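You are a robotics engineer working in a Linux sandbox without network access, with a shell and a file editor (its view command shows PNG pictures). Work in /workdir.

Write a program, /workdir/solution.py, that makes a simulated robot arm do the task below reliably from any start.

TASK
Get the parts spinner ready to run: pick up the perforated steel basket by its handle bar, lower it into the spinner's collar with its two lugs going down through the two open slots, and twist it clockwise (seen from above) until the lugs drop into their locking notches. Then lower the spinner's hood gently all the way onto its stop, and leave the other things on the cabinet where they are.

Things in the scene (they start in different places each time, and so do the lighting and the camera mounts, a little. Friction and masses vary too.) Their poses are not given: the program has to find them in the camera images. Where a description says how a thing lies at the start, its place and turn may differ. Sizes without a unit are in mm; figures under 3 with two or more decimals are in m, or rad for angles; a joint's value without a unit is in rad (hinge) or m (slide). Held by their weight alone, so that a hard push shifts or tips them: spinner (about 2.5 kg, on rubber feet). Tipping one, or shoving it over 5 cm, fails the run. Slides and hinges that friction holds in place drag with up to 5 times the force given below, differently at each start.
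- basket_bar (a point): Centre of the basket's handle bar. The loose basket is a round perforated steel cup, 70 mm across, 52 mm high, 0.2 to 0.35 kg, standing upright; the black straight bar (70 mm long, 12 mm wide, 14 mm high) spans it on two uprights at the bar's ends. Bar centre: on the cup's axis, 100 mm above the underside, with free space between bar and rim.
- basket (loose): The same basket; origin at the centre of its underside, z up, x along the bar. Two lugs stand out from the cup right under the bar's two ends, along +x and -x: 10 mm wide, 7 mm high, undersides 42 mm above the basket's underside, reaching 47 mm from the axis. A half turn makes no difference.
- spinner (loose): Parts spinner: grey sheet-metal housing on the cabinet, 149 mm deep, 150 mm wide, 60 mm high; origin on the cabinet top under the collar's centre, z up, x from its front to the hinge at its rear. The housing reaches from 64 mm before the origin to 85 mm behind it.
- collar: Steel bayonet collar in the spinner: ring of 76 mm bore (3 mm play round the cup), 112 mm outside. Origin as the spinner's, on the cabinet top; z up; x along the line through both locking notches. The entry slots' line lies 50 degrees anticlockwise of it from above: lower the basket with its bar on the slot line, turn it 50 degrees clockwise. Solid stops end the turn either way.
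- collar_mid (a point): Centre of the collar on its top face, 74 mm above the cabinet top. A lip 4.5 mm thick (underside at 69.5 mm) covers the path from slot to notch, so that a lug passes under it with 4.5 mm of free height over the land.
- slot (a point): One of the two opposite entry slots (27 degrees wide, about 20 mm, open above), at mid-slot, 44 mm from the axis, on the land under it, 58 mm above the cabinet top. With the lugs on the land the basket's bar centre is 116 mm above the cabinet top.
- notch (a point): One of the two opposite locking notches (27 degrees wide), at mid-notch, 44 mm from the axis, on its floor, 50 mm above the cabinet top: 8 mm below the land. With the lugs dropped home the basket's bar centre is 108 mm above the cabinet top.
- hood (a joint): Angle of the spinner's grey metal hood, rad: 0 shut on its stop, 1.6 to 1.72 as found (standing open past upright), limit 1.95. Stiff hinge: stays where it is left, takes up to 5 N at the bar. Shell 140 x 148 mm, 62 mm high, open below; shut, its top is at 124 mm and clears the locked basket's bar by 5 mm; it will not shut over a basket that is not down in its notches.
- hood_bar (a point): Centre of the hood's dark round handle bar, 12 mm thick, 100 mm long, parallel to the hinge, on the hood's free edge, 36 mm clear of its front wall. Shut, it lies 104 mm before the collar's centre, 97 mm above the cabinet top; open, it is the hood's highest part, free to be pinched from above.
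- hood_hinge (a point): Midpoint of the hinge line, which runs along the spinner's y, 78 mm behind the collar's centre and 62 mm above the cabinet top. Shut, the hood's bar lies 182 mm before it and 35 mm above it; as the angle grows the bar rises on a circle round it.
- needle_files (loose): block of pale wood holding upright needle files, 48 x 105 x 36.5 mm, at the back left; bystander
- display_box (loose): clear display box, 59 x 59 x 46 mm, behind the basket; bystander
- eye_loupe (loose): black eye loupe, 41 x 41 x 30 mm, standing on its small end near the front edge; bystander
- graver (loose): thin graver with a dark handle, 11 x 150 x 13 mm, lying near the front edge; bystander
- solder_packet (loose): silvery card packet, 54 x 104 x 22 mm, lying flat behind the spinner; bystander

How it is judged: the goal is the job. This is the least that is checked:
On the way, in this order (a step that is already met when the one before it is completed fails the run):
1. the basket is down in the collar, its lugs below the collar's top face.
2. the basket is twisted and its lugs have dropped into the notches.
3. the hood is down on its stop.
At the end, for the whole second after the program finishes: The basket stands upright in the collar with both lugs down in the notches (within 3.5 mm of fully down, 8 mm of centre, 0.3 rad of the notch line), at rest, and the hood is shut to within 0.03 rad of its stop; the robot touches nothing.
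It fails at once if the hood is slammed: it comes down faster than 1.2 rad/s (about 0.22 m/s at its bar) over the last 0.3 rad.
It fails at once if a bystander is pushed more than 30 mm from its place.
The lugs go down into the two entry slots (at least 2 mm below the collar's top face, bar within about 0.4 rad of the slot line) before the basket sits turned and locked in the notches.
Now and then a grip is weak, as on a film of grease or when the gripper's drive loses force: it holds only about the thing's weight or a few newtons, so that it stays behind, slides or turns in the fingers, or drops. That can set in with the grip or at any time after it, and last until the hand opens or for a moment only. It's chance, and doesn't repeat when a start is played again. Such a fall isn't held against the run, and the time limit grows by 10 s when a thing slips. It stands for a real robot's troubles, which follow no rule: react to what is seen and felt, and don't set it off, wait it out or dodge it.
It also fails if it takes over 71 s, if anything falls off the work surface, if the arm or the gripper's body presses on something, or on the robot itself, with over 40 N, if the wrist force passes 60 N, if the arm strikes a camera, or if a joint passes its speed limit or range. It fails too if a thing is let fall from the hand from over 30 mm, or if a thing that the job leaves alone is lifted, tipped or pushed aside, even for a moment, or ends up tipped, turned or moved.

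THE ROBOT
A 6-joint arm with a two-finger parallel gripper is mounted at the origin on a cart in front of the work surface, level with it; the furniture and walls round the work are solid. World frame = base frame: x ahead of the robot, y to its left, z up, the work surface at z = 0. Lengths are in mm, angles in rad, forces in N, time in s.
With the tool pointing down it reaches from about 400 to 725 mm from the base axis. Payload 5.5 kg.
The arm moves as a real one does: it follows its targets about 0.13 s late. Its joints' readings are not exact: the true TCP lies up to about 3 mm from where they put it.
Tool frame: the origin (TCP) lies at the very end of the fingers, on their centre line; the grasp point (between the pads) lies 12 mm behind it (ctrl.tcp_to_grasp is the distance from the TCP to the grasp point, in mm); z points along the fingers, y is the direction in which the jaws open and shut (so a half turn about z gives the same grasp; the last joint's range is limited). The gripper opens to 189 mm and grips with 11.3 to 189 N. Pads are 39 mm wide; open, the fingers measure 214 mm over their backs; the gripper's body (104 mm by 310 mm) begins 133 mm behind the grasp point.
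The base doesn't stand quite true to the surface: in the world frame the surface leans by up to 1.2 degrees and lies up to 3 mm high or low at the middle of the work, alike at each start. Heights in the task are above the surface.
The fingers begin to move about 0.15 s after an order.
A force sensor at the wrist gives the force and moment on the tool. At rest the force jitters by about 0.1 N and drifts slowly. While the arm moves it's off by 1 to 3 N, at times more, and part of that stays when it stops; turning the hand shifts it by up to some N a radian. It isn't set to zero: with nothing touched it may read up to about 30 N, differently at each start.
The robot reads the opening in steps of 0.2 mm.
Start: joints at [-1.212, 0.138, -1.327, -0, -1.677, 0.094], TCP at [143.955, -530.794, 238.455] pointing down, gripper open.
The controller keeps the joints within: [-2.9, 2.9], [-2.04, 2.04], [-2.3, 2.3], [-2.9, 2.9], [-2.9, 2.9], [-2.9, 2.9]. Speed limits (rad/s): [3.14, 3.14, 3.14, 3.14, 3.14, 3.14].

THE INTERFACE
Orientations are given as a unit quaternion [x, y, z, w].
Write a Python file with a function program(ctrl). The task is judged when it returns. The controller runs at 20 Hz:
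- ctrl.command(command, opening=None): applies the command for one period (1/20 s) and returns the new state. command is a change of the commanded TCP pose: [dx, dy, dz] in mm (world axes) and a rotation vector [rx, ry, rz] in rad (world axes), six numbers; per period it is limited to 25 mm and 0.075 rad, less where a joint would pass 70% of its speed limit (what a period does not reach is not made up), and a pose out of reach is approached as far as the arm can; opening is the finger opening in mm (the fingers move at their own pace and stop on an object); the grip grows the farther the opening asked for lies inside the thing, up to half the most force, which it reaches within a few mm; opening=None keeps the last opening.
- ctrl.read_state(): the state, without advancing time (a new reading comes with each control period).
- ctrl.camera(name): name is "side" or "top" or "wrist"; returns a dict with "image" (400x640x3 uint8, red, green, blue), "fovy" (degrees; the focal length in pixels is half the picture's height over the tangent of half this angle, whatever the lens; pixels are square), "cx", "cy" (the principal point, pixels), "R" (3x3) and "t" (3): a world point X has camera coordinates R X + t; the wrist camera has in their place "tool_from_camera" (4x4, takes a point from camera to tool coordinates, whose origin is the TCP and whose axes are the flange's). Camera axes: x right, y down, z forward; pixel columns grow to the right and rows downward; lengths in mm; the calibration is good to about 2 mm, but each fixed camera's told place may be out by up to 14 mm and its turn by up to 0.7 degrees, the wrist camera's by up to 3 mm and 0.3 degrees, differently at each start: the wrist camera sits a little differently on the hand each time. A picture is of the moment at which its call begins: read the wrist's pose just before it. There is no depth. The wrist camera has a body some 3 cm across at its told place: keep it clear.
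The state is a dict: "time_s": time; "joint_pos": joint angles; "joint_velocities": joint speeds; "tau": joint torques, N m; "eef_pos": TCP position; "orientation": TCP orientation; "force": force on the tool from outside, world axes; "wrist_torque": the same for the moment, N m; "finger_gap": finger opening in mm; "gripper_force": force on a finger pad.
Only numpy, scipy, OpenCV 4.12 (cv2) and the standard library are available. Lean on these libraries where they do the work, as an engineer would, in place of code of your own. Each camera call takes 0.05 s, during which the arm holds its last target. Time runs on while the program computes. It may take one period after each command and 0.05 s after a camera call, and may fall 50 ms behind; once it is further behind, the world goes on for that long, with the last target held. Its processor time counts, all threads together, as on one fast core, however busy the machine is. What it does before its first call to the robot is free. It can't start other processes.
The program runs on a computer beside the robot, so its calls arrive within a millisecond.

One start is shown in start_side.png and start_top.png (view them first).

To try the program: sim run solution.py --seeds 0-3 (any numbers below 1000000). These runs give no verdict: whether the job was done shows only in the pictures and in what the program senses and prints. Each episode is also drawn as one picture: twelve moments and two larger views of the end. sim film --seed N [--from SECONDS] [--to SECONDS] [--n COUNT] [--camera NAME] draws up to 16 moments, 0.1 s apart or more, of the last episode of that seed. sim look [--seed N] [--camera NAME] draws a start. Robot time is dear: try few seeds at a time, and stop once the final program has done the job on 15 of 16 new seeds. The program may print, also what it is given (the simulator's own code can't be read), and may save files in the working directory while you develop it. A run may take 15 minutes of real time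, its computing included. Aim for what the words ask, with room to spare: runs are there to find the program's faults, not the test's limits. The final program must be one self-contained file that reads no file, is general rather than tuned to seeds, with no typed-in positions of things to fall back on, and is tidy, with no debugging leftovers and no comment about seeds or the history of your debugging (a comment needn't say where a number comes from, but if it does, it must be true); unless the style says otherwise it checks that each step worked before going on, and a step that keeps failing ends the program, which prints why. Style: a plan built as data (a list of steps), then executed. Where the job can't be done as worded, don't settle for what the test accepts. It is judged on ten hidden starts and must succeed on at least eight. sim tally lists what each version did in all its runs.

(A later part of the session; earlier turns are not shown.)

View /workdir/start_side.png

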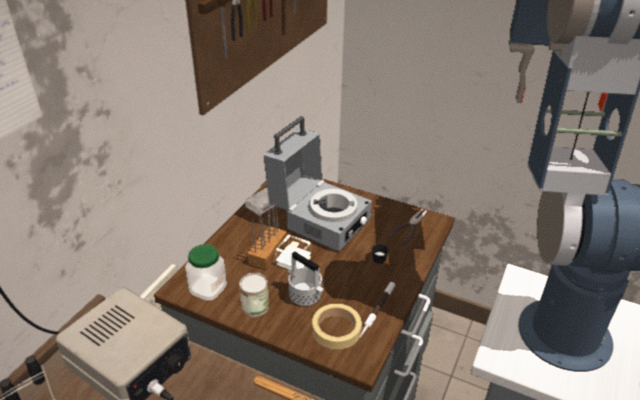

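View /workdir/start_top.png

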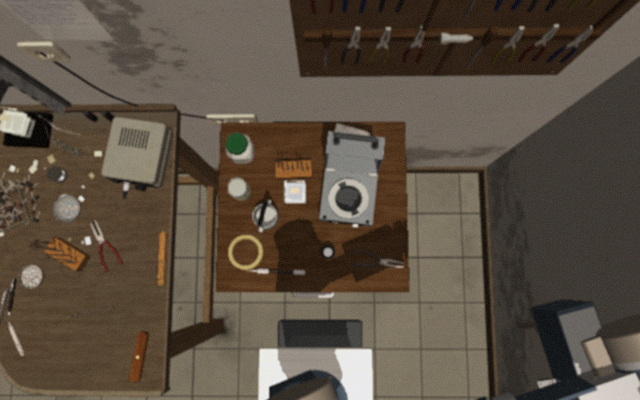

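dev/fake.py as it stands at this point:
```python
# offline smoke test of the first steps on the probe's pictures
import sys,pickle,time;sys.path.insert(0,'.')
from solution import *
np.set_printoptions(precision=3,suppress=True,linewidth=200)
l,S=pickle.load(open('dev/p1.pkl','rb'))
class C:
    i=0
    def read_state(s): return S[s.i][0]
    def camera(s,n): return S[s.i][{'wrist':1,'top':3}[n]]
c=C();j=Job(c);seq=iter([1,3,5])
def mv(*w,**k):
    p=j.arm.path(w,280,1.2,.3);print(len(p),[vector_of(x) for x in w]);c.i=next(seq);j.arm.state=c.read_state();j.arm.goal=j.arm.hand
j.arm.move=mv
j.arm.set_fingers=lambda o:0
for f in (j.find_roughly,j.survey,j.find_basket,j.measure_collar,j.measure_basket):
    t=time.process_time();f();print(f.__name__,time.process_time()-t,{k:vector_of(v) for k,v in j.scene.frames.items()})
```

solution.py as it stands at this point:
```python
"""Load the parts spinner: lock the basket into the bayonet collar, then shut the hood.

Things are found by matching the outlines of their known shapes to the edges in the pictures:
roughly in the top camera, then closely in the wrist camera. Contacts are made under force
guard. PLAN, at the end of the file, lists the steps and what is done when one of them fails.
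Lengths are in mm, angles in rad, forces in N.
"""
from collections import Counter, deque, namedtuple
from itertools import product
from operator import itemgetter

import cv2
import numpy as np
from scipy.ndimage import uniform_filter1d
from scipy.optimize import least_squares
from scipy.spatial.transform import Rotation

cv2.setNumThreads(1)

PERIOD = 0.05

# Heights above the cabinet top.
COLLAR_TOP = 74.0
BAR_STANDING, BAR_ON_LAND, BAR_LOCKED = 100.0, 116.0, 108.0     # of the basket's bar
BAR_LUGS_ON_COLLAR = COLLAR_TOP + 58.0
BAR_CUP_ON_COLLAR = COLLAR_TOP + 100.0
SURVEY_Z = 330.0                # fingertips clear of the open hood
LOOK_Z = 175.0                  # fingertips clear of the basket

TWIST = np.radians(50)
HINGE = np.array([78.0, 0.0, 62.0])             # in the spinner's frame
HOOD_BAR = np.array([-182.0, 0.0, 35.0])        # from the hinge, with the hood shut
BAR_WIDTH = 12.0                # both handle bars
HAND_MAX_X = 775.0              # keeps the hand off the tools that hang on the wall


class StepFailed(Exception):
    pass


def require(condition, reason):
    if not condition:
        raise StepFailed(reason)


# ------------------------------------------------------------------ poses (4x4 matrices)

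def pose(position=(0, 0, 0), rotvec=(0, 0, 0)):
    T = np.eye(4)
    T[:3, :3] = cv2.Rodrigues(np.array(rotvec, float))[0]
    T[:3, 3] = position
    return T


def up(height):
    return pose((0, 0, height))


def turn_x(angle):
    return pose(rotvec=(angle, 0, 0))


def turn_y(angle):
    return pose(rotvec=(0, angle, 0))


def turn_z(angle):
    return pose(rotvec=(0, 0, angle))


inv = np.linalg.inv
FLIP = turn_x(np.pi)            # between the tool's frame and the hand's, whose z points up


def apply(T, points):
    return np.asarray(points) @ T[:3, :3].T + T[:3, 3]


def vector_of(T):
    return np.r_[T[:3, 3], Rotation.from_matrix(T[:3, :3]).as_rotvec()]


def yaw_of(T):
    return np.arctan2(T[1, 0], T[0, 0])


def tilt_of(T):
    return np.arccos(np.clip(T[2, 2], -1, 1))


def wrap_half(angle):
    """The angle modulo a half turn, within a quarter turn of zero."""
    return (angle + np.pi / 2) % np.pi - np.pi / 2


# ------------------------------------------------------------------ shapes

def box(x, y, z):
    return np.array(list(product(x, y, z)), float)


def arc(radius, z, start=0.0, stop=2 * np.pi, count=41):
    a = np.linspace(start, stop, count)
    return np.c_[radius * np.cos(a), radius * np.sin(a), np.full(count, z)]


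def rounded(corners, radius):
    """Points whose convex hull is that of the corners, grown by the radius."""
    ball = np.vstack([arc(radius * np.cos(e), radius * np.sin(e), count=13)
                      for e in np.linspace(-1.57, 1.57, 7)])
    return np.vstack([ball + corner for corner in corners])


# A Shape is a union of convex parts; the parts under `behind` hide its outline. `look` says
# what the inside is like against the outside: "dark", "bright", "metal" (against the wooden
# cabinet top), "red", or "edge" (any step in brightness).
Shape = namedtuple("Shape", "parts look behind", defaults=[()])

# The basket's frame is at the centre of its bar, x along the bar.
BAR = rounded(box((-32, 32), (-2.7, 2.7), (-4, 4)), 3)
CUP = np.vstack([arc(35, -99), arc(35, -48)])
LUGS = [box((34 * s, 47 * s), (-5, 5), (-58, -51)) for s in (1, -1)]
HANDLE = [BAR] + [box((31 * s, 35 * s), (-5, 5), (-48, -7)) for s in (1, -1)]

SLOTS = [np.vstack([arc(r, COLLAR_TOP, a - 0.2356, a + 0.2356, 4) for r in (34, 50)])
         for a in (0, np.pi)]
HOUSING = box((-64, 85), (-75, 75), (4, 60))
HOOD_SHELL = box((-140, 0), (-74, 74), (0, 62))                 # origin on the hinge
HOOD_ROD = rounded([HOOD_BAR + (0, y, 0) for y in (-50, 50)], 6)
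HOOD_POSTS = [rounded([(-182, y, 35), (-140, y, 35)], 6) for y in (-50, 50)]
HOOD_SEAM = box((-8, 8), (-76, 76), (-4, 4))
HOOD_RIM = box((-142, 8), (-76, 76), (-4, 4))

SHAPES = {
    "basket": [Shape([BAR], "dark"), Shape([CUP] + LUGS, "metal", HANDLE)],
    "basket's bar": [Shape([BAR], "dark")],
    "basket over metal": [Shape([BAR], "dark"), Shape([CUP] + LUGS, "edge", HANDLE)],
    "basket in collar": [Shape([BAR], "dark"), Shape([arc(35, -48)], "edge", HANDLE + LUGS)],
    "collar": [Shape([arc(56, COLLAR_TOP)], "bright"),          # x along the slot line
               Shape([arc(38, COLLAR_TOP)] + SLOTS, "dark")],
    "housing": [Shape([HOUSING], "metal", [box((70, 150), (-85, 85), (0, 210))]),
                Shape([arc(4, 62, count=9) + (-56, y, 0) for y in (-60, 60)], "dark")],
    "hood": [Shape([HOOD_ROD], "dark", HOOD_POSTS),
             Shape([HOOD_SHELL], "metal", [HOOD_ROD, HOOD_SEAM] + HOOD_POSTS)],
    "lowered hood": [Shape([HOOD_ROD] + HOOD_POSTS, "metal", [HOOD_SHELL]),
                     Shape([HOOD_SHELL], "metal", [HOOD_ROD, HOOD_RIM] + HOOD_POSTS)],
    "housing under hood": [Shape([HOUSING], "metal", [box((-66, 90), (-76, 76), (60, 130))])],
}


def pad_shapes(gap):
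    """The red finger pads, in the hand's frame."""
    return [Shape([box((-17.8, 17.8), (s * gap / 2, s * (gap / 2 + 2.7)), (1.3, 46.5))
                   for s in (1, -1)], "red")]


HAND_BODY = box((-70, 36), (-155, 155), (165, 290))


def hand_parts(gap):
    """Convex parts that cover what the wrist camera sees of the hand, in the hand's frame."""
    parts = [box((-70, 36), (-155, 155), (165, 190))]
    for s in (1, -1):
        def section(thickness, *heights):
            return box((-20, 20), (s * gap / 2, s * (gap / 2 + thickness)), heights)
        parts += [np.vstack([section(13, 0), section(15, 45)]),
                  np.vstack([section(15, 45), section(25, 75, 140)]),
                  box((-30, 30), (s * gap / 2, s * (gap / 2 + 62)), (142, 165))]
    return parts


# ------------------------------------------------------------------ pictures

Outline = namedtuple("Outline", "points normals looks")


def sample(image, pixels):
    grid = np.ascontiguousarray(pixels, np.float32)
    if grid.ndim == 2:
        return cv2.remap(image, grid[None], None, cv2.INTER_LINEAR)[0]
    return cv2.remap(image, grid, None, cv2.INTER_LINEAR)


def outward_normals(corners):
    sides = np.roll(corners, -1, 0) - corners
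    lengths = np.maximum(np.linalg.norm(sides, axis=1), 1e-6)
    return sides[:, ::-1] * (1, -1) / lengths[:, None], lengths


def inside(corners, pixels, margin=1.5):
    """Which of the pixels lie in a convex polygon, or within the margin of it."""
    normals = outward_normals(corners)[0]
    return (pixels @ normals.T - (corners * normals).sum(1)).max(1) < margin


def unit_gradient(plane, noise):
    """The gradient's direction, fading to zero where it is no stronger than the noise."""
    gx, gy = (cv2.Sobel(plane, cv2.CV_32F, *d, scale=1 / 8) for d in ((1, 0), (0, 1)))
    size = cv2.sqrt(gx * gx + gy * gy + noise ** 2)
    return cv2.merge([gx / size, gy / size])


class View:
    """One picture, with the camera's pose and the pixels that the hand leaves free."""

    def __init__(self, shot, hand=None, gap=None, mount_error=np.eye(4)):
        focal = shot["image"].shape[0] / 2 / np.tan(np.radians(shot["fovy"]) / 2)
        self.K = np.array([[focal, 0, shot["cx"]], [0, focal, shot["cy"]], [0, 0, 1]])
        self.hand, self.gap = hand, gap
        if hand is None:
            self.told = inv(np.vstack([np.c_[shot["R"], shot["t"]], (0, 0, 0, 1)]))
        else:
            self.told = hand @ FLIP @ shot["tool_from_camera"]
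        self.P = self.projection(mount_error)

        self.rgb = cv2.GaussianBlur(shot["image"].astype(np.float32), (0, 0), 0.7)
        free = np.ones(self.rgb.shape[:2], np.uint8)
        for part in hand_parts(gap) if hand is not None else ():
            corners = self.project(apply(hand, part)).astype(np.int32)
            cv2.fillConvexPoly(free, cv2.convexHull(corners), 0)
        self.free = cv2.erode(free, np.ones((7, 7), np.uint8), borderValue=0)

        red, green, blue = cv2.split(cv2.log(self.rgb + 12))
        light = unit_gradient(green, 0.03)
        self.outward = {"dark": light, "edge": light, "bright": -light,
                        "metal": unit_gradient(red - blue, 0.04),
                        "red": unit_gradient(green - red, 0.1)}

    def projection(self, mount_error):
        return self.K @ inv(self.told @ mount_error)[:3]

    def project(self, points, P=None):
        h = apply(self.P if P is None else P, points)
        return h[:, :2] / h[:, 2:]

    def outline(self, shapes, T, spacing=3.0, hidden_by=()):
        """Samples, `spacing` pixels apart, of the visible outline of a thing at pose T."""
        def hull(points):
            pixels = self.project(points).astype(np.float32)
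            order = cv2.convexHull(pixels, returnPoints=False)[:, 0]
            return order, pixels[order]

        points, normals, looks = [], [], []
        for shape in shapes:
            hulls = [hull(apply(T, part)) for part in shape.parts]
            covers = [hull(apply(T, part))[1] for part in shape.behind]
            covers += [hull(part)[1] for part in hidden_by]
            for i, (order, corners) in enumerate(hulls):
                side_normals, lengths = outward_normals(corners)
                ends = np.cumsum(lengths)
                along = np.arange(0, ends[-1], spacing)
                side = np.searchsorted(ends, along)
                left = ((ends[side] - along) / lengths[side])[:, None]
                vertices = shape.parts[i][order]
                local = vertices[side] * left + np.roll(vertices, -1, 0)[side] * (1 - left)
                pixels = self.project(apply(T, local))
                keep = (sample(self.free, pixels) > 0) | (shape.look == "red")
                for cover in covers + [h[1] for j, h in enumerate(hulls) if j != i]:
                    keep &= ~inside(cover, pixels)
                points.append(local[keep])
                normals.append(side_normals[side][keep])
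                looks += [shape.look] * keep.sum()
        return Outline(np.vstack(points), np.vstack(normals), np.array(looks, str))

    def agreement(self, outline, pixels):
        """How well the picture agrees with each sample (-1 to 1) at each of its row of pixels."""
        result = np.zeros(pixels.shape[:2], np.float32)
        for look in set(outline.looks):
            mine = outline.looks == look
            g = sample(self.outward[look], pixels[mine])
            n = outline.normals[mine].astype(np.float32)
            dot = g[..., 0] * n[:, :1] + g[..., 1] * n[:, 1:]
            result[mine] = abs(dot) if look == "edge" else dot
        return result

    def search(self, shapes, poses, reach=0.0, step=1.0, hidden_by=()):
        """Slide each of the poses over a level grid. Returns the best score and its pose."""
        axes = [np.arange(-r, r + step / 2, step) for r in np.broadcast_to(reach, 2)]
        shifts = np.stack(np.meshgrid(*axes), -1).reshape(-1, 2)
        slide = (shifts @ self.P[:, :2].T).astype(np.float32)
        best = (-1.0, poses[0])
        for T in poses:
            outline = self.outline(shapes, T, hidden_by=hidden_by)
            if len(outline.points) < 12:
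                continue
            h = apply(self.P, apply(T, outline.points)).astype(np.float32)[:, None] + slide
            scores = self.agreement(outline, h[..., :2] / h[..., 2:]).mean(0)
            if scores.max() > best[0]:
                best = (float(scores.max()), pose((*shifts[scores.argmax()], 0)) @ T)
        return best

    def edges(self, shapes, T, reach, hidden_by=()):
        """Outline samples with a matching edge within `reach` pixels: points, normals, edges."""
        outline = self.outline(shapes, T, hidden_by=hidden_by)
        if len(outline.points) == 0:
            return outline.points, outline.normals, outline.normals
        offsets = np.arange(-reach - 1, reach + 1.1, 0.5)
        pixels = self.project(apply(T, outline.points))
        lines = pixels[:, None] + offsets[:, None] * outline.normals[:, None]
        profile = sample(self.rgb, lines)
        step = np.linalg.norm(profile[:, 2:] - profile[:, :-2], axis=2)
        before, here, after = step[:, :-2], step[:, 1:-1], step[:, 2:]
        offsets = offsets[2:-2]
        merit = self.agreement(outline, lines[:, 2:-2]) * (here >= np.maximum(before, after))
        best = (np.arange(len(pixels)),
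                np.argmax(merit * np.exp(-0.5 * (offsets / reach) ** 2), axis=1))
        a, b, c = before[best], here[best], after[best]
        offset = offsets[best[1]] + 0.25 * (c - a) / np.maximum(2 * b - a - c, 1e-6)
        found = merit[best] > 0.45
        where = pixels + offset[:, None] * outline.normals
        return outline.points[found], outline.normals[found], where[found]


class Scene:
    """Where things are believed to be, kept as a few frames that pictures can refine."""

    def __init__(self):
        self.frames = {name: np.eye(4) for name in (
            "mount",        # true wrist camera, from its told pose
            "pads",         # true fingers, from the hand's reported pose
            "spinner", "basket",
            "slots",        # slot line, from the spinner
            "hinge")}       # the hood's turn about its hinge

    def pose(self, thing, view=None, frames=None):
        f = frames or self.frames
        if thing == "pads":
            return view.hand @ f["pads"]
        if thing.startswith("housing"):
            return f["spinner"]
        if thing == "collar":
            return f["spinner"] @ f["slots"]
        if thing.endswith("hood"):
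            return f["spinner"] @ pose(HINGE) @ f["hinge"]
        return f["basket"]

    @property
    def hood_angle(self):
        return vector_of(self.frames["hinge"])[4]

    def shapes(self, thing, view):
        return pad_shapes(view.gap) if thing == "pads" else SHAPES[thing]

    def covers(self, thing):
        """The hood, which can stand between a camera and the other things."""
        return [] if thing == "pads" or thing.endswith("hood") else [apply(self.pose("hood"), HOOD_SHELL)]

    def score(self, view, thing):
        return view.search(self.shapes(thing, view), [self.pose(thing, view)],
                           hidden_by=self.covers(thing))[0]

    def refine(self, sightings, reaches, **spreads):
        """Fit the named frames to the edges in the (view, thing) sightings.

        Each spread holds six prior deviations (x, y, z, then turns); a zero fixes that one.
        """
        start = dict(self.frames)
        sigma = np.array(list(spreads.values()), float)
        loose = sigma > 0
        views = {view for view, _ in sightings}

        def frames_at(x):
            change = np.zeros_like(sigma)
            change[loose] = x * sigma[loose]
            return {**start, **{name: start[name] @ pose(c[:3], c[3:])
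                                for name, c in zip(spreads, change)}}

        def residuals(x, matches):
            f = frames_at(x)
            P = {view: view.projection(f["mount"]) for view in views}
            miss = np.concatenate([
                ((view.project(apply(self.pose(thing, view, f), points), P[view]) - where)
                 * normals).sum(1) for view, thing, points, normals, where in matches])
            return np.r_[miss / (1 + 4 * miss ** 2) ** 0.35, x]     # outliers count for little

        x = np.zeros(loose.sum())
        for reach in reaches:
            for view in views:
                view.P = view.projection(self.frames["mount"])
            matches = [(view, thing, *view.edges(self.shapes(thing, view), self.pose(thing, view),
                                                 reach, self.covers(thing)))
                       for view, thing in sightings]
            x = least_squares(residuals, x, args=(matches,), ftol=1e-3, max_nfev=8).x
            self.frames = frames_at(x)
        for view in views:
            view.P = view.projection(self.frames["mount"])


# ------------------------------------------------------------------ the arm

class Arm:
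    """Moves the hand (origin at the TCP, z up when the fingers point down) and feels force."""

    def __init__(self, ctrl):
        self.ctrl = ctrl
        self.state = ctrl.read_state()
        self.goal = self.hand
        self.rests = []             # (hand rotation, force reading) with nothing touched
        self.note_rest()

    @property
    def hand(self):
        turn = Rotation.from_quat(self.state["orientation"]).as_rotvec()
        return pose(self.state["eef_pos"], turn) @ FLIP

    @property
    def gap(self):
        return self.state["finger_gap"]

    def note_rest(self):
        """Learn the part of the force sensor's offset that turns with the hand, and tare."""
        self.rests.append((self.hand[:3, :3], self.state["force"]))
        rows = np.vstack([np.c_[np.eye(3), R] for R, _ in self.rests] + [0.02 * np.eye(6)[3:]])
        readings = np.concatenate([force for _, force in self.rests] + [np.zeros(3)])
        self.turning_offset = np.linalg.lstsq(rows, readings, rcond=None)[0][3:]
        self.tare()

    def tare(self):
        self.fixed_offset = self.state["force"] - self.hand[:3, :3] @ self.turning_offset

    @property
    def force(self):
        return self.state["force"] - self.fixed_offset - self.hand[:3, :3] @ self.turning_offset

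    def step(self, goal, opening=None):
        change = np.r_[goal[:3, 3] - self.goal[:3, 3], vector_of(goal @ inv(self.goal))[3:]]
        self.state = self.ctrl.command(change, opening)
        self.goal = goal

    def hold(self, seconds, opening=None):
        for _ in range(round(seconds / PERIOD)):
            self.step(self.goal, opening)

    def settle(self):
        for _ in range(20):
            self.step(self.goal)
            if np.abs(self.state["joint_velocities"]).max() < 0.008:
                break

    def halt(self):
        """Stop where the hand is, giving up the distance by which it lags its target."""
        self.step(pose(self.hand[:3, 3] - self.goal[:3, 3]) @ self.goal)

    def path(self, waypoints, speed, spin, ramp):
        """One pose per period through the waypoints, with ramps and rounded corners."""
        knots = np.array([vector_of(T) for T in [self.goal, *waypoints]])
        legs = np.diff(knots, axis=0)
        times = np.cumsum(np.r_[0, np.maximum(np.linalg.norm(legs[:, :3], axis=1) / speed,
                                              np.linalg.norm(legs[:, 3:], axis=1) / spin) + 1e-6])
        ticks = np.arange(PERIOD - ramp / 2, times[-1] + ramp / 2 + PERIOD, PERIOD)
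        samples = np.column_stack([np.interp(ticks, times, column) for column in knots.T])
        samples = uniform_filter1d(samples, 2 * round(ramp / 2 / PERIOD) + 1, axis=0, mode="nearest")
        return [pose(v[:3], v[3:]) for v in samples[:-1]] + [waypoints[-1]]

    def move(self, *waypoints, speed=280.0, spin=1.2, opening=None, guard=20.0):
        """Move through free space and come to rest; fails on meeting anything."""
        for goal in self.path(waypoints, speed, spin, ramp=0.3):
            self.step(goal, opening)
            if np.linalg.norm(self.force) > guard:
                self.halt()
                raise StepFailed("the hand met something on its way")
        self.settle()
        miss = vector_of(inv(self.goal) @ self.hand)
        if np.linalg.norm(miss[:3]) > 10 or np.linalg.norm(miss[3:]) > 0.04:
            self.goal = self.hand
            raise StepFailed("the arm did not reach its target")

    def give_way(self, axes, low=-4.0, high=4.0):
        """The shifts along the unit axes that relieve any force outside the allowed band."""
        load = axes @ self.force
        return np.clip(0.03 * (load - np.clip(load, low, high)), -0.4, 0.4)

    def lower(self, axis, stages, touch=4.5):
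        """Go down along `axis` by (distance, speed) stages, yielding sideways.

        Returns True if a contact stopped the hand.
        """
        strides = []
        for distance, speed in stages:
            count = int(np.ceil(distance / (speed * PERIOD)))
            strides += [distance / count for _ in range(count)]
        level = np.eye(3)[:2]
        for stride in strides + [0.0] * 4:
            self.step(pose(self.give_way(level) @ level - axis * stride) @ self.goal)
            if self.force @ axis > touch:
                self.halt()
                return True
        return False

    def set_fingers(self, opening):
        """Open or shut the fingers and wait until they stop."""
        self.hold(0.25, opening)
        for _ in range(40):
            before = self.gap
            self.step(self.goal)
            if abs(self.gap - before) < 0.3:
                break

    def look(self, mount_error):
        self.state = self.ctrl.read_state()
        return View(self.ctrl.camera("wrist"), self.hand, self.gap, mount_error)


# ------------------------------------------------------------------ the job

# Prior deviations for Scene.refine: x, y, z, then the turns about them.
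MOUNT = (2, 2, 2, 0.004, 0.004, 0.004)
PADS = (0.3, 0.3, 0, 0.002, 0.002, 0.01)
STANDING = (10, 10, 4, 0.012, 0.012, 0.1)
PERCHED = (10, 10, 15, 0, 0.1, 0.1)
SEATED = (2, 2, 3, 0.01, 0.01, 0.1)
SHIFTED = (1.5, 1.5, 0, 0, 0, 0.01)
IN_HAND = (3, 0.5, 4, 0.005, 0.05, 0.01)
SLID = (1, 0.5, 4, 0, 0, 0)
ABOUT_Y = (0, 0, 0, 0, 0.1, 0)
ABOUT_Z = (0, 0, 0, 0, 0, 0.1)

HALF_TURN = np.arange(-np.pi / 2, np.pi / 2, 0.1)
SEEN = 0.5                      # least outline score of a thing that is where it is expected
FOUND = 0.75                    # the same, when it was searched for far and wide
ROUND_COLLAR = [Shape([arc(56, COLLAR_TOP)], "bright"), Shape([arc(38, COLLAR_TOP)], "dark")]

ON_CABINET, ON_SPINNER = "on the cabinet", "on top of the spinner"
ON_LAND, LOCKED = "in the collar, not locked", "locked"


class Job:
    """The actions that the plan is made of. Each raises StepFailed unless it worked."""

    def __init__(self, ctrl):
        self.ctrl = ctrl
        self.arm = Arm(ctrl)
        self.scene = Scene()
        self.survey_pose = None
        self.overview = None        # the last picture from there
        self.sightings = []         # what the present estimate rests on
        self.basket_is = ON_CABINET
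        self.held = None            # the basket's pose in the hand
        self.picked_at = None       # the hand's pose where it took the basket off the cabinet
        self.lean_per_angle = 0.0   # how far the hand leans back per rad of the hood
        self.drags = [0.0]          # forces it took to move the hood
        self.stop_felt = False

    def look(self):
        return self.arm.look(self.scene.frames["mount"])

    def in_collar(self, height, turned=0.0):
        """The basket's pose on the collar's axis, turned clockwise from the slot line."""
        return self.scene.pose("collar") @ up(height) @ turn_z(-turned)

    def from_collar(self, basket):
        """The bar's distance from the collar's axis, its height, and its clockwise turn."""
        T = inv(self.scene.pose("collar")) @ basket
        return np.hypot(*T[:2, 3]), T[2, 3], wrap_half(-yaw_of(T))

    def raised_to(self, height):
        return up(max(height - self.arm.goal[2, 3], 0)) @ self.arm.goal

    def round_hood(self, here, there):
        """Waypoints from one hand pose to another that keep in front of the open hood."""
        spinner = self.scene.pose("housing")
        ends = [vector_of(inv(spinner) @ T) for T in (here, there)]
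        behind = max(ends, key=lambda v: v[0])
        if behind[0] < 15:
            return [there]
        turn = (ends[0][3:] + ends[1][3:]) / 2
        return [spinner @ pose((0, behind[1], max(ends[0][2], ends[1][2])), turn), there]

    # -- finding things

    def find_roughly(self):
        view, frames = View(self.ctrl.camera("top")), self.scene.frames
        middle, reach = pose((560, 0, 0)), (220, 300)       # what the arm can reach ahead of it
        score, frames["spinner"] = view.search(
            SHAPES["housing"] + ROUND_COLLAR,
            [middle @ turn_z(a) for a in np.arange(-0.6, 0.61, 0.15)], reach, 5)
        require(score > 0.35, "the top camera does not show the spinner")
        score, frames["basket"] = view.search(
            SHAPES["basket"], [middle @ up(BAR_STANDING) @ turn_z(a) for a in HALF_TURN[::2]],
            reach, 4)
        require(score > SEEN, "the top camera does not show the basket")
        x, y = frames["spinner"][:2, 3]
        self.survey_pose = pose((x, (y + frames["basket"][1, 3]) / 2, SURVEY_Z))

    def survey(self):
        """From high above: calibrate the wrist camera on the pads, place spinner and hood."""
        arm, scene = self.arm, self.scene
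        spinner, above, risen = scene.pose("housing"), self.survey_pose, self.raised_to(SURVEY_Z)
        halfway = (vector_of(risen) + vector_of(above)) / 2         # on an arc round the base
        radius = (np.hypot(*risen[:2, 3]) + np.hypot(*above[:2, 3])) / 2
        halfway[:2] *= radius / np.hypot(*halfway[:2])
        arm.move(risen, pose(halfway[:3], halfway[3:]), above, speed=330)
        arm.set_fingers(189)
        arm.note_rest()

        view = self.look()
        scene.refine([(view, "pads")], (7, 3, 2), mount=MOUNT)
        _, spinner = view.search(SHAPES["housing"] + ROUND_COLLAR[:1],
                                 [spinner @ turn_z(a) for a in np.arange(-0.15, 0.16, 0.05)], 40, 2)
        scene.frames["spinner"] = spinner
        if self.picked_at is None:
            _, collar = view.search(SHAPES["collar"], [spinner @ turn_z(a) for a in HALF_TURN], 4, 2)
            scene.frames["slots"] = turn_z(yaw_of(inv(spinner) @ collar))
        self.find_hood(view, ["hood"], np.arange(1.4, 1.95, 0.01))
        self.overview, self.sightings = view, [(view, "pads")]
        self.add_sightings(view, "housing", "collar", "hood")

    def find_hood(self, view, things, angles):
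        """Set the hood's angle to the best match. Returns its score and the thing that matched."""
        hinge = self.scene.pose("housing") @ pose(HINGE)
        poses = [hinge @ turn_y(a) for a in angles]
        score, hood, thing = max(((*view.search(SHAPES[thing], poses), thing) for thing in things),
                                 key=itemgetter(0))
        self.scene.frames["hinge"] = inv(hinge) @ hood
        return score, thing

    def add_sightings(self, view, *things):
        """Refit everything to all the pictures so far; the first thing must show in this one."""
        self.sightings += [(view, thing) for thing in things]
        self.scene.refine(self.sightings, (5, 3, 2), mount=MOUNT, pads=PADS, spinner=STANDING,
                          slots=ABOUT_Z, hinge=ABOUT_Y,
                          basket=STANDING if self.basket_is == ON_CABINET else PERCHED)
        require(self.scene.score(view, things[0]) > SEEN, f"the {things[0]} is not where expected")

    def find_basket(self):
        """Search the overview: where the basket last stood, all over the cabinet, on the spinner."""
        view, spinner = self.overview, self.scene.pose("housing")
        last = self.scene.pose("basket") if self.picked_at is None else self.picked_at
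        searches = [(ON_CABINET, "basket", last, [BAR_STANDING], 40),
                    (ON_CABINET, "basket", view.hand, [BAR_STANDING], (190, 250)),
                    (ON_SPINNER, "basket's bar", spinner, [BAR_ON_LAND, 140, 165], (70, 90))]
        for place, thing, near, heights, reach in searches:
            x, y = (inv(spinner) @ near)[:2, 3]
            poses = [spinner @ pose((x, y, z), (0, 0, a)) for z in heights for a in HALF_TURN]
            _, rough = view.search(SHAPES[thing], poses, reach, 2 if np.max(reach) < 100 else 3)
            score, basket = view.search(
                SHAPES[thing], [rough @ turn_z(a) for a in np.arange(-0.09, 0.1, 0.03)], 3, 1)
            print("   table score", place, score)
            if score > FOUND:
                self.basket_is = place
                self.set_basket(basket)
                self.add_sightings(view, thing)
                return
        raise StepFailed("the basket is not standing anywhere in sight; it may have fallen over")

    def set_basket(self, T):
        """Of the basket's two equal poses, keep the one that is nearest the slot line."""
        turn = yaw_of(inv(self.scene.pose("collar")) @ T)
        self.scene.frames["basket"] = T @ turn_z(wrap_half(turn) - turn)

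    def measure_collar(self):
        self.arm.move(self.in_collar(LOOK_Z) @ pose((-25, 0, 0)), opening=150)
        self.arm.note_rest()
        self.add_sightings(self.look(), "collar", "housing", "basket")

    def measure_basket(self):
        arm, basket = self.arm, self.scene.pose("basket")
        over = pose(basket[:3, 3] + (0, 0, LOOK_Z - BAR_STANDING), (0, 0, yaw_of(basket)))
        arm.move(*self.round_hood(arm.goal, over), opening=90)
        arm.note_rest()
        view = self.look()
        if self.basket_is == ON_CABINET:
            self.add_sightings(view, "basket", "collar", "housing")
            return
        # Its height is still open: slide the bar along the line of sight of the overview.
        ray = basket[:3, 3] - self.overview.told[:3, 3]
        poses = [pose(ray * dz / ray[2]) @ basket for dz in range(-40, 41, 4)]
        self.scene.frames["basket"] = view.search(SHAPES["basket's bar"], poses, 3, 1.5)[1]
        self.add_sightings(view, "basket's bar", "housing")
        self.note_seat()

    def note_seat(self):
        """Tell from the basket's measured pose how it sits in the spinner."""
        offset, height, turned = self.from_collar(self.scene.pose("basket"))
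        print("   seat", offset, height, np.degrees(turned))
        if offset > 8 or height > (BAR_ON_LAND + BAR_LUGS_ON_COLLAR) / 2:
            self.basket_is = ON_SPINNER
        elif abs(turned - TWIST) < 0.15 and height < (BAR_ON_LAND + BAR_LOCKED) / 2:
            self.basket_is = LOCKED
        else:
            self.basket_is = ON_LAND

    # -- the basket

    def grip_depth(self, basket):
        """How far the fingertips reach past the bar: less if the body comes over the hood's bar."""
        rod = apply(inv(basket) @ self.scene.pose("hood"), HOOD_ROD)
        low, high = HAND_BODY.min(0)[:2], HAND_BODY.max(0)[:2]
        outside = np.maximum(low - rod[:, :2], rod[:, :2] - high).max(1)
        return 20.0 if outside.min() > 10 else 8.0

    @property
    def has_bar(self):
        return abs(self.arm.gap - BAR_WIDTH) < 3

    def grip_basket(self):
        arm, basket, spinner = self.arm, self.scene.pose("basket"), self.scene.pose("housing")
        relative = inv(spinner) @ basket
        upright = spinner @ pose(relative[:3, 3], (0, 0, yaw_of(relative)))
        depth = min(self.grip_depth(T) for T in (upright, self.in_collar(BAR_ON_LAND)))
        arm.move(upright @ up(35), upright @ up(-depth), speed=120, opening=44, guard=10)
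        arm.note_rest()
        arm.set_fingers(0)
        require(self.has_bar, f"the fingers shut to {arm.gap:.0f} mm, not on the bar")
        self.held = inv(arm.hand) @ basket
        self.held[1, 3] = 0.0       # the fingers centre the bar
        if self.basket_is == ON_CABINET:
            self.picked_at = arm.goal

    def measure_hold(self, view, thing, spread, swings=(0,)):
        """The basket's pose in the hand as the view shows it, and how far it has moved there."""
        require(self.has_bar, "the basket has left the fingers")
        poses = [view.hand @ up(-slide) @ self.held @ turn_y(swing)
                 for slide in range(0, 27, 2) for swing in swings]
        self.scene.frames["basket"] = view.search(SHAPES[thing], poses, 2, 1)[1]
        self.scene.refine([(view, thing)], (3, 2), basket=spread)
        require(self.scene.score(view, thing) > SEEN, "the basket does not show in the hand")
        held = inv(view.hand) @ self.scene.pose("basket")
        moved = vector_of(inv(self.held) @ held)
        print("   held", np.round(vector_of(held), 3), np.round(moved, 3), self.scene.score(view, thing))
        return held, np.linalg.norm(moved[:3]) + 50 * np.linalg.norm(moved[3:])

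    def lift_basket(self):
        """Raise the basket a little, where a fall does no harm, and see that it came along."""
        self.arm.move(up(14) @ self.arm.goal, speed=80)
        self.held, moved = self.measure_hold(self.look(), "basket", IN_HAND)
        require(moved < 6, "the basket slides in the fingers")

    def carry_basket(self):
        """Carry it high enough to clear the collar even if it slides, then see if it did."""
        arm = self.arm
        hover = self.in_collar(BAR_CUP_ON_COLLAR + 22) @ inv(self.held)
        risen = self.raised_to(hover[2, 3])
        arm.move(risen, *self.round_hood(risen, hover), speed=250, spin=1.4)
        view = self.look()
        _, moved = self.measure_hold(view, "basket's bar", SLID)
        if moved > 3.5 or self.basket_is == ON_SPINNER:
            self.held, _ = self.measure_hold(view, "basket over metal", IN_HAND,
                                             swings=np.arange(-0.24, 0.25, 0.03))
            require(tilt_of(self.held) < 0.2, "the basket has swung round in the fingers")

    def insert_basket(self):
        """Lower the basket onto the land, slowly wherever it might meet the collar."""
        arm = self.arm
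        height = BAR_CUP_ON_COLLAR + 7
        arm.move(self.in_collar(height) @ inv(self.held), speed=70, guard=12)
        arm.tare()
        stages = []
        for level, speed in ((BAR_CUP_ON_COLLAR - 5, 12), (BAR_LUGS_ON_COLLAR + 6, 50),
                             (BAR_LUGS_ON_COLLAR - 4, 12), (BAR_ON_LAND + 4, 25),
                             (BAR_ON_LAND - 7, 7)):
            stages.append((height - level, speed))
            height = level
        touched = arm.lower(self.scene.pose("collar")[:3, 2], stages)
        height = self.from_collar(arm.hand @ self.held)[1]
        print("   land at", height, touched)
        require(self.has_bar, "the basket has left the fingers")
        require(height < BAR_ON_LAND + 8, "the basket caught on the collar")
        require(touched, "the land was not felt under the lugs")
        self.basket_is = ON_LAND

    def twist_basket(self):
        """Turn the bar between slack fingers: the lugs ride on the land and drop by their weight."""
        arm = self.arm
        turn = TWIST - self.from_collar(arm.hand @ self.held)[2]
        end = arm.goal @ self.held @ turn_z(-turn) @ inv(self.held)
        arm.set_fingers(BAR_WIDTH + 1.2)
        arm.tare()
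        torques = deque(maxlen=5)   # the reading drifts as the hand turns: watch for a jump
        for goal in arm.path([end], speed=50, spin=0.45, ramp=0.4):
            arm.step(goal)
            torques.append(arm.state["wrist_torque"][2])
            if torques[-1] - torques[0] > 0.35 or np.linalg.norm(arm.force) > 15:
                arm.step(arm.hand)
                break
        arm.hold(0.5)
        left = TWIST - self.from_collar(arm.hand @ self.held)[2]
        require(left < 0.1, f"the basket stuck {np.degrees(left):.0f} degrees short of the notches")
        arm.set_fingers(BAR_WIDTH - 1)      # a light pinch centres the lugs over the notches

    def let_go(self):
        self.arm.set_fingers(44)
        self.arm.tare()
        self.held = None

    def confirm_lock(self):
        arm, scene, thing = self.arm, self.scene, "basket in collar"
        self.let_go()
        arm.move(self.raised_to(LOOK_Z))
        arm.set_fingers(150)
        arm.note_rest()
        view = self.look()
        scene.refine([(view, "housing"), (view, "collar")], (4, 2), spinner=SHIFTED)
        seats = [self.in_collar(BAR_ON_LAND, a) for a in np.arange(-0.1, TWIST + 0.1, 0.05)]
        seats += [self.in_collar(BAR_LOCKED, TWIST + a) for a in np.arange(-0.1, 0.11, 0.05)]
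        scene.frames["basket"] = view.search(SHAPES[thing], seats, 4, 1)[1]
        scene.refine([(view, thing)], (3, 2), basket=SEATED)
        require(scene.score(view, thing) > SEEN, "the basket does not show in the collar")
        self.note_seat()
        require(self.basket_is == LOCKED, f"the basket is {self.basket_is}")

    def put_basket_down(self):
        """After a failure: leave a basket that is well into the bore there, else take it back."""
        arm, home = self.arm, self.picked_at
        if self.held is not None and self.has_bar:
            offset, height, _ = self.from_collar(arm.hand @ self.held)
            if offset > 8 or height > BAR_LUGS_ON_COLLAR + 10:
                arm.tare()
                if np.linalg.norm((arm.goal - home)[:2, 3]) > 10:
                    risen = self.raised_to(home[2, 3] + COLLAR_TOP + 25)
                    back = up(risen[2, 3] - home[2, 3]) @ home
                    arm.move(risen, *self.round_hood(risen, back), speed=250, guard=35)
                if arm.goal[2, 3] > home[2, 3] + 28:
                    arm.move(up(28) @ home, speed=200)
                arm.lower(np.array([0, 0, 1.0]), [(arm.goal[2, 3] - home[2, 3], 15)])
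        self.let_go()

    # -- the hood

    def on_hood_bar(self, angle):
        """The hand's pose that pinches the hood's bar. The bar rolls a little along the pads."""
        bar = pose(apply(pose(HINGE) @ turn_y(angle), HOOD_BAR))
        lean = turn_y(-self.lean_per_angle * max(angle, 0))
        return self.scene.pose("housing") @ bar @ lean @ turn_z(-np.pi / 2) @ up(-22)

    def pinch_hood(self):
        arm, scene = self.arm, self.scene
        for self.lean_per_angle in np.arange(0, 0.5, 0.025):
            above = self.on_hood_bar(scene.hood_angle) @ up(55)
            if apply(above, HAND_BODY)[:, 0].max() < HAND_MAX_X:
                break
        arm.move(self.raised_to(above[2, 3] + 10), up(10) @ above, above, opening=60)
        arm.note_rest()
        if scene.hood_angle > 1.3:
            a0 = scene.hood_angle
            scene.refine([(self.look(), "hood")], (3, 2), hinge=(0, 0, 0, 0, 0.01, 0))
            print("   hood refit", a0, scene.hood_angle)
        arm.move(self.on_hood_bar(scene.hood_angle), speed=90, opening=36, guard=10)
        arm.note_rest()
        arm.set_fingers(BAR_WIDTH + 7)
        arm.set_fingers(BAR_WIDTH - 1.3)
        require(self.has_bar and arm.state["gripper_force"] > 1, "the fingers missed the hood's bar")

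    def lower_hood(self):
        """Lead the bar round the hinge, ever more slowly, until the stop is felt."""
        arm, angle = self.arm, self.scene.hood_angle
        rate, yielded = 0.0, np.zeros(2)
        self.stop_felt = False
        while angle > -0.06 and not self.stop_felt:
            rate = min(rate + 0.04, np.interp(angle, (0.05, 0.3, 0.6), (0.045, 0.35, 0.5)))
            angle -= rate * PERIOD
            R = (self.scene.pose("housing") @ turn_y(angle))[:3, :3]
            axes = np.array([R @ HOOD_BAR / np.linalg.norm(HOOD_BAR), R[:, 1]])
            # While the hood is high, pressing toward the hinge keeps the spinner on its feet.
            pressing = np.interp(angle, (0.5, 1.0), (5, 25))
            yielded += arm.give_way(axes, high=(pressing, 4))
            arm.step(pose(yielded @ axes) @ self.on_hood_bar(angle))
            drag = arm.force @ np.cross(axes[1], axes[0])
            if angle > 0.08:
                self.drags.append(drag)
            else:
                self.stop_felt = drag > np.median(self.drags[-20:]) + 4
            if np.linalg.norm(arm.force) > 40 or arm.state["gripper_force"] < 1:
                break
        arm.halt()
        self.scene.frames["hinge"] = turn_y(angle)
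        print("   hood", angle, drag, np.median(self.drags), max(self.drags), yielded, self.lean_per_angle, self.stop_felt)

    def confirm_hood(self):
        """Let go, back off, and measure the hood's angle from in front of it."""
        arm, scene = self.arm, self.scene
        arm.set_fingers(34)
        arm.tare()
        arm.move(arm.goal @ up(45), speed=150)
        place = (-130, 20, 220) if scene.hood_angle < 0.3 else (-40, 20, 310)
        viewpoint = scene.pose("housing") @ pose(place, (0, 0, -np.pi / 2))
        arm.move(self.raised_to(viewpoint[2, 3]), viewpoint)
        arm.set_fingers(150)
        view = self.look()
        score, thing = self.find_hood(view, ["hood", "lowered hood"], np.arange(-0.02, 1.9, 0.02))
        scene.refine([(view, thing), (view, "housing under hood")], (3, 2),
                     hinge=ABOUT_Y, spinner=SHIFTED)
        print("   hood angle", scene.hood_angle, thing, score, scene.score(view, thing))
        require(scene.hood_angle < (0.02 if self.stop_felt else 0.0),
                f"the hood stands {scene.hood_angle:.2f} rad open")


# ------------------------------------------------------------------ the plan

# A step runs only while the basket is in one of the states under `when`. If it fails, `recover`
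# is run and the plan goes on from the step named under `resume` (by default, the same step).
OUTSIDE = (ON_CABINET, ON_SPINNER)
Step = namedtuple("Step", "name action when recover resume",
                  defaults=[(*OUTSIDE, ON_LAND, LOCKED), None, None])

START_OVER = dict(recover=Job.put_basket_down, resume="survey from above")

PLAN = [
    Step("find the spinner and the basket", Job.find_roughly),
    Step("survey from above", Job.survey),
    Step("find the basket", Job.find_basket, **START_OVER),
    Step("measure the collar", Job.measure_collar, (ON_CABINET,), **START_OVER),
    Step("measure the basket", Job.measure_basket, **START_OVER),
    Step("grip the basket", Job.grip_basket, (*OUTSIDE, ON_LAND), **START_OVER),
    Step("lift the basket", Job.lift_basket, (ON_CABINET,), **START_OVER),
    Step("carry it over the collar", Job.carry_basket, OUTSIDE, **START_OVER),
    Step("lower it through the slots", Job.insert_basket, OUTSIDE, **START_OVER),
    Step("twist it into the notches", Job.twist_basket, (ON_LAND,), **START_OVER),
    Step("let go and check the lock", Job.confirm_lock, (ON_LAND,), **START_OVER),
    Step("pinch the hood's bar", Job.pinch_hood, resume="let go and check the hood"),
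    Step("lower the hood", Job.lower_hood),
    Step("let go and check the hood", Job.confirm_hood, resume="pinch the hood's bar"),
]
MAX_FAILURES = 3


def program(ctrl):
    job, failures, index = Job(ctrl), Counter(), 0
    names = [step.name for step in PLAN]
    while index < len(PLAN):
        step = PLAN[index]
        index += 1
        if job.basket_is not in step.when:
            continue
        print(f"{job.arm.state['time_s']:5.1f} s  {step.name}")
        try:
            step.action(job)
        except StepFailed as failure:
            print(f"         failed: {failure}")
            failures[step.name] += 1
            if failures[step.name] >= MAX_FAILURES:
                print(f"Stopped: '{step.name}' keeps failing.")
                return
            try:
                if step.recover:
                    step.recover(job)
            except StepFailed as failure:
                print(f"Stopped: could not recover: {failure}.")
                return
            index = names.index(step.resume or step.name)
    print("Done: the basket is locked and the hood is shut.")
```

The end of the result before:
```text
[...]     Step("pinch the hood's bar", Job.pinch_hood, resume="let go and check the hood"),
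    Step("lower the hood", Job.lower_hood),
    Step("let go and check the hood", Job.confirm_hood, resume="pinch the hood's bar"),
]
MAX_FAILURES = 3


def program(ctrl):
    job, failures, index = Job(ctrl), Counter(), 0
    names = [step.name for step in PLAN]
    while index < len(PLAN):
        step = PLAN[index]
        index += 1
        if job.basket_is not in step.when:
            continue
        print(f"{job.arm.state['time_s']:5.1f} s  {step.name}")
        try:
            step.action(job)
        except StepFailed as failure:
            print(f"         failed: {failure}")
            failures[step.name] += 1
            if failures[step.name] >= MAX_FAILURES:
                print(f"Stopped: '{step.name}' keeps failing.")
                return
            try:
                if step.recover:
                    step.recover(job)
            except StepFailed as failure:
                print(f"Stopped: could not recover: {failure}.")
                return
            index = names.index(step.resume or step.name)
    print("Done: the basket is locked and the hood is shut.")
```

```bash
cd /workdir; python3 - <<'E'
import re
s=open('solution.py').read()
def rep(a,b):
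    global s
    assert s.count(a)==1,(s.count(a),a)
    s=s.replace(a,b)
def sect(a,b,new):
    global s
    i=s.index(a);j=s.index(b,i);s=s[:i]+new+s[j:]
s=re.sub(r' *print\("   (table score|held|land at|seat)".*\n','',s)
rep('''above, speed=330)
''','''above, speed=330, guard=40)
''')
rep('''(BAR_LUGS_ON_COLLAR + 6, 50)''','''(BAR_LUGS_ON_COLLAR + 6, 30)''')
rep('''(BAR_ON_LAND + 4, 25)''','''(BAR_ON_LAND + 4, 18)''')
rep('''        view = self.look()
        _, moved = self.measure_hold(''','''        arm.tare()
        view = self.look()
        _, moved = self.measure_hold(''')
rep('''        if offset > 8 or height > (BAR_ON_LAND + BAR_LUGS_ON_COLLAR) / 2:''','''        report(f"bar {height:.0f} mm high, {offset:.0f} mm off the collar's axis, "
               f"turned {np.degrees(turned):.0f} degrees")
        if offset > 8 or height > (BAR_ON_LAND + BAR_LUGS_ON_COLLAR) / 2:''')
rep('''def require(condition, reason):''','''def report(text):
    print(" " * 9 + text)


def require(condition, reason):''')
rep('''print(f"         failed: {failure}")''','''report(f"failed: {failure}")''')
rep('''        self.drags = [0.0] ''','''        self.hood_tries = 0
        self.drags = [0.0] ''')
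rep('''        samples = uniform_filter1d(samples, 2 * round(ramp / 2 / PERIOD) + 1, axis=0, mode="nearest")
''','''        window = 2 * round(ramp / 2 / PERIOD) + 1
        samples = uniform_filter1d(samples, window, axis=0, mode="nearest")
''')
rep('''    def halt(self):''','''    def halt(self):''')
rep('''            _, collar = view.search(SHAPES["collar"], [spinner @ turn_z(a) for a in HALF_TURN], 4, 2)
''','''            turns = [spinner @ turn_z(a) for a in HALF_TURN]
            _, collar = view.search(SHAPES["collar"], turns, 4, 2)
''')
rep('''        _, spinner = view.search(SHAPES["housing"] + ROUND_COLLAR[:1],
                                 [spinner @ turn_z(a) for a in np.arange(-0.15, 0.16, 0.05)], 40, 2)
''','''        turns = [spinner @ turn_z(a) for a in np.arange(-0.15, 0.16, 0.05)]
        _, spinner = view.search(SHAPES["housing"] + [RING], turns, 40, 2)
''')
rep('''ROUND_COLLAR = [Shape([arc(56, COLLAR_TOP)], "bright"), Shape([arc(38, COLLAR_TOP)], "dark")]
''','')
rep('''SHAPES["housing"] + ROUND_COLLAR,''','''SHAPES["housing"] + [RING, Shape([BORE], "dark")],''')
rep('''    "collar": [Shape([arc(56, COLLAR_TOP)], "bright"),          # x along the slot line
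               Shape([arc(38, COLLAR_TOP)] + SLOTS, "dark")],''','''    "collar": [RING, Shape([BORE] + SLOTS, "dark")],''')
sect('SLOTS = [','HOUSING = ','''# The collar's frame is on the cabinet top, x along the slot line.
RING = Shape([arc(56, COLLAR_TOP)], "bright")
BORE = arc(38, COLLAR_TOP)
SLOTS = [np.vstack([arc(r, COLLAR_TOP, a - SLOT_WIDTH / 2, a + SLOT_WIDTH / 2, 4)
                    for r in (34, 50)]) for a in (0, np.pi)]
''')
rep('''HOOD_SHELL = box((-140, 0), (-74, 74), (0, 62))                 # origin on the hinge
''','''
# The hood's frame is on the hinge.
HOOD_SHELL = box((-140, 0), (-74, 74), (0, 62))
''')
rep("TWIST = np.radians(50)\n","TWIST, SLOT_WIDTH = np.radians([50, 27])\n")
rep('''    parts = [box((-70, 36), (-155, 155), (165, 190))]
    for s in (1, -1):
        def section(thickness, *heights):
            return box((-20, 20), (s * gap / 2, s * (gap / 2 + thickness)), heights)
        parts += [np.vstack([section(13, 0), section(15, 45)]),
                  np.vstack([section(15, 45), section(25, 75, 140)]),
                  box((-30, 30), (s * gap / 2, s * (gap / 2 + 62)), (142, 165))]
    return parts
''','''    def section(thickness, *heights):
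        return box((-20, 20), (gap / 2, gap / 2 + thickness), heights)

    finger = [np.vstack([section(13, 0), section(15, 45)]),
              np.vstack([section(15, 45), section(25, 75, 140)]),
              box((-30, 30), (gap / 2, gap / 2 + 62), (142, 165))]
    body = box((-70, 36), (-155, 155), (165, 190))
    return [body] + finger + [part * (1, -1, 1) for part in finger]
''')
sect('    def pinch_hood','    def lower_hood','''    def pinch_hood(self):
        """Pinch the bar lightly, so that it can turn between the pads; more firmly on a retry."""
        arm, scene = self.arm, self.scene
        for lean in np.arange(0, 0.5, 0.025):
            self.lean_per_angle = lean
            above = self.on_hood_bar(scene.hood_angle) @ up(55)
            if apply(above, HAND_BODY)[:, 0].max() < HAND_MAX_X:
                break
        arm.move(self.raised_to(above[2, 3] + 10), up(10) @ above, above, opening=60)
        arm.note_rest()
        if scene.hood_angle > 1.3:
            scene.refine([(self.look(), "hood")], (3, 2), hinge=(0, 0, 0, 0, 0.01, 0))
        arm.move(self.on_hood_bar(scene.hood_angle), speed=90, opening=36, guard=10)
        arm.note_rest()
        self.hood_tries += 1
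        self.stop_felt = False
        arm.set_fingers(BAR_WIDTH + 7)
        arm.set_fingers(BAR_WIDTH - 0.8 - 0.5 * self.hood_tries)
        require(self.has_bar and arm.state["gripper_force"] > 1, "the fingers missed the hood's bar")

''')
rep('''        self.stop_felt = False
        while angle''','''        while angle''')
rep("np.median(self.drags[-20:]) + 4\n","np.median(self.drags[-20:]) + 2 + 2 * self.hood_tries\n")
s=re.sub(r' *print\("   hood", angle.*\n','''        report(f"it took about {np.median(self.drags):.0f} N; "
               f"the stop was {'' if self.stop_felt else 'not '}felt")\n''',s)
sect('''        score, thing = self.find_hood(view, ["hood", "lowered''','''

# ------------------------------------------------------------------ the plan''','''        felt = scene.frames["hinge"]
        score, thing = self.find_hood(view, ["hood", "lowered hood"], np.arange(-0.02, 1.9, 0.02))
        if score < SEEN:
            scene.frames["hinge"] = felt
            raise StepFailed("the hood does not show in the picture")
        scene.refine([(view, thing), (view, "housing under hood")], (3, 2),
                     hinge=ABOUT_Y, spinner=SHIFTED)
        report(f"the hood is seen at {scene.hood_angle:.3f} rad")
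        require(scene.hood_angle < (0.01 if self.stop_felt else 0.0), "the hood is not shut")
''')
rep('''    def look(self):
        return self.arm.look(self.scene.frames["mount"])
''','''    def look(self):
        return self.arm.look(self.scene.frames["mount"])
''')
open('solution.py','w').write(s)
E
awk 'length>100{print FILENAME":"NR": "$0}' solution.py; grep -n "print(" solution.py; wc -l solution.py; python3 dev/fake.py | cut -c1-100; sed -n 1,175p solution.py
```

```text
solution.py:354:         return [] if thing == "pads" or thing.endswith("hood") else [apply(self.pose("hood"), HOOD_SHELL)]
solution.py:636:         """Search the overview: where the basket last stood, all over the cabinet, on the spinner."""
solution.py:772:         """Turn the bar between slack fingers: the lugs ride on the land and drop by their weight."""
solution.py:853:         require(self.has_bar and arm.state["gripper_force"] > 1, "the fingers missed the hood's bar")
42:    print(" " * 9 + text)
939:        print(f"{job.arm.state['time_s']:5.1f} s  {step.name}")
946:                print(f"Stopped: '{step.name}' keeps failing.")
952:                print(f"Stopped: could not recover: {failure}.")
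955:    print("Done: the basket is locked and the hood is shut.")
955 solution.py
find_roughly 2.2829474660000004 {'mount': array([0., 0., 0., 0., 0., 0.]), 'pads': array([0., 0., 0.
58 [array([ 143.945, -530.632,  330.   ,    0.001,    0.001,   -1.306]), array([ 379.983, -344.49 , 
survey 2.3003791179999995 {'mount': array([-0.941, -1.098,  1.721,  0.003,  0.005,  0.002]), 'pads':
find_basket 1.6374828920000004 {'mount': array([-1.375, -1.096,  1.776,  0.003,  0.006,  0.002]), 'p
20 [array([ 446.801, -118.715,  172.278,   -0.006,    0.019,    0.377])]
measure_collar 2.087215103 {'mount': array([ 0.074, -2.099,  1.826, -0.002,  0.001,  0.005]), 'pads'
35 [array([490.841,  48.259, 170.132,  -0.001,   0.001,   0.862]), array([528.493,  42.837, 169.569,
measure_basket 1.7225559510000004 {'mount': array([ 0.259, -2.118,  1.846, -0.002,  0.001,  0.008]),
"""Load the parts spinner: lock the basket into the bayonet collar, then shut the hood.

Things are found by matching the outlines of their known shapes to the edges in the pictures:
roughly in the top camera, then closely in the wrist camera. Contacts are made under force
guard. PLAN, at the end of the file, lists the steps and what is done when one of them fails.
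Lengths are in mm, angles in rad, forces in N.
"""
from collections import Counter, deque, namedtuple
from itertools import product
from operator import itemgetter

import cv2
import numpy as np
from scipy.ndimage import uniform_filter1d
from scipy.optimize import least_squares
from scipy.spatial.transform import Rotation

cv2.setNumThreads(1)

PERIOD = 0.05

# Heights above the cabinet top.
COLLAR_TOP = 74.0
BAR_STANDING, BAR_ON_LAND, BAR_LOCKED = 100.0, 116.0, 108.0     # of the basket's bar
BAR_LUGS_ON_COLLAR = COLLAR_TOP + 58.0
BAR_CUP_ON_COLLAR = COLLAR_TOP + 100.0
SURVEY_Z = 330.0                # fingertips clear of the open hood
LOOK_Z = 175.0                  # fingertips clear of the basket

TWIST, SLOT_WIDTH = np.radians([50, 27])
HINGE = np.array([78.0, 0.0, 62.0])             # in the spinner's frame
HOOD_BAR = np.array([-182.0, 0.0, 35.0])        # from the hinge, with the hood shut
BAR_WIDTH = 12.0                # both handle bars
HAND_MAX_X = 775.0              # keeps the hand off the tools that hang on the wall


class StepFailed(Exception):
    pass


def report(text):
    print(" " * 9 + text)


def require(condition, reason):
    if not condition:
        raise StepFailed(reason)


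# ------------------------------------------------------------------ poses (4x4 matrices)

def pose(position=(0, 0, 0), rotvec=(0, 0, 0)):
    T = np.eye(4)
    T[:3, :3] = cv2.Rodrigues(np.array(rotvec, float))[0]
    T[:3, 3] = position
    return T


def up(height):
    return pose((0, 0, height))


def turn_x(angle):
    return pose(rotvec=(angle, 0, 0))


def turn_y(angle):
    return pose(rotvec=(0, angle, 0))


def turn_z(angle):
    return pose(rotvec=(0, 0, angle))


inv = np.linalg.inv
FLIP = turn_x(np.pi)            # between the tool's frame and the hand's, whose z points up


def apply(T, points):
    return np.asarray(points) @ T[:3, :3].T + T[:3, 3]


def vector_of(T):
    return np.r_[T[:3, 3], Rotation.from_matrix(T[:3, :3]).as_rotvec()]


def yaw_of(T):
    return np.arctan2(T[1, 0], T[0, 0])


def tilt_of(T):
    return np.arccos(np.clip(T[2, 2], -1, 1))


def wrap_half(angle):
    """The angle modulo a half turn, within a quarter turn of zero."""
    return (angle + np.pi / 2) % np.pi - np.pi / 2


# ------------------------------------------------------------------ shapes

def box(x, y, z):
    return np.array(list(product(x, y, z)), float)


def arc(radius, z, start=0.0, stop=2 * np.pi, count=41):
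    a = np.linspace(start, stop, count)
    return np.c_[radius * np.cos(a), radius * np.sin(a), np.full(count, z)]


def rounded(corners, radius):
    """Points whose convex hull is that of the corners, grown by the radius."""
    ball = np.vstack([arc(radius * np.cos(e), radius * np.sin(e), count=13)
                      for e in np.linspace(-1.57, 1.57, 7)])
    return np.vstack([ball + corner for corner in corners])


# A Shape is a union of convex parts; the parts under `behind` hide its outline. `look` says
# what the inside is like against the outside: "dark", "bright", "metal" (against the wooden
# cabinet top), "red", or "edge" (any step in brightness).
Shape = namedtuple("Shape", "parts look behind", defaults=[()])

# The basket's frame is at the centre of its bar, x along the bar.
BAR = rounded(box((-32, 32), (-2.7, 2.7), (-4, 4)), 3)
CUP = np.vstack([arc(35, -99), arc(35, -48)])
LUGS = [box((34 * s, 47 * s), (-5, 5), (-58, -51)) for s in (1, -1)]
HANDLE = [BAR] + [box((31 * s, 35 * s), (-5, 5), (-48, -7)) for s in (1, -1)]

# The collar's frame is on the cabinet top, x along the slot line.
RING = Shape([arc(56, COLLAR_TOP)], "bright")
BORE = arc(38, COLLAR_TOP)
SLOTS = [np.vstack([arc(r, COLLAR_TOP, a - SLOT_WIDTH / 2, a + SLOT_WIDTH / 2, 4)
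                    for r in (34, 50)]) for a in (0, np.pi)]
HOUSING = box((-64, 85), (-75, 75), (4, 60))

# The hood's frame is on the hinge.
HOOD_SHELL = box((-140, 0), (-74, 74), (0, 62))
HOOD_ROD = rounded([HOOD_BAR + (0, y, 0) for y in (-50, 50)], 6)
HOOD_POSTS = [rounded([(-182, y, 35), (-140, y, 35)], 6) for y in (-50, 50)]
HOOD_SEAM = box((-8, 8), (-76, 76), (-4, 4))
HOOD_RIM = box((-142, 8), (-76, 76), (-4, 4))

SHAPES = {
    "basket": [Shape([BAR], "dark"), Shape([CUP] + LUGS, "metal", HANDLE)],
    "basket's bar": [Shape([BAR], "dark")],
    "basket over metal": [Shape([BAR], "dark"), Shape([CUP] + LUGS, "edge", HANDLE)],
    "basket in collar": [Shape([BAR], "dark"), Shape([arc(35, -48)], "edge", HANDLE + LUGS)],
    "collar": [RING, Shape([BORE] + SLOTS, "dark")],
    "housing": [Shape([HOUSING], "metal", [box((70, 150), (-85, 85), (0, 210))]),
                Shape([arc(4, 62, count=9) + (-56, y, 0) for y in (-60, 60)], "dark")],
    "hood": [Shape([HOOD_ROD], "dark", HOOD_POSTS),
             Shape([HOOD_SHELL], "metal", [HOOD_ROD, HOOD_SEAM] + HOOD_POSTS)],
    "lowered hood": [Shape([HOOD_ROD] + HOOD_POSTS, "metal", [HOOD_SHELL]),
                     Shape([HOOD_SHELL], "metal", [HOOD_ROD, HOOD_RIM] + HOOD_POSTS)],
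    "housing under hood": [Shape([HOUSING], "metal", [box((-66, 90), (-76, 76), (60, 130))])],
}


def pad_shapes(gap):
    """The red finger pads, in the hand's frame."""
    return [Shape([box((-17.8, 17.8), (s * gap / 2, s * (gap / 2 + 2.7)), (1.3, 46.5))
                   for s in (1, -1)], "red")]


HAND_BODY = box((-70, 36), (-155, 155), (165, 290))


def hand_parts(gap):
    """Convex parts that cover what the wrist camera sees of the hand, in the hand's frame."""
    def section(thickness, *heights):
        return box((-20, 20), (gap / 2, gap / 2 + thickness), heights)

    finger = [np.vstack([section(13, 0), section(15, 45)]),
              np.vstack([section(15, 45), section(25, 75, 140)]),
              box((-30, 30), (gap / 2, gap / 2 + 62), (142, 165))]
```

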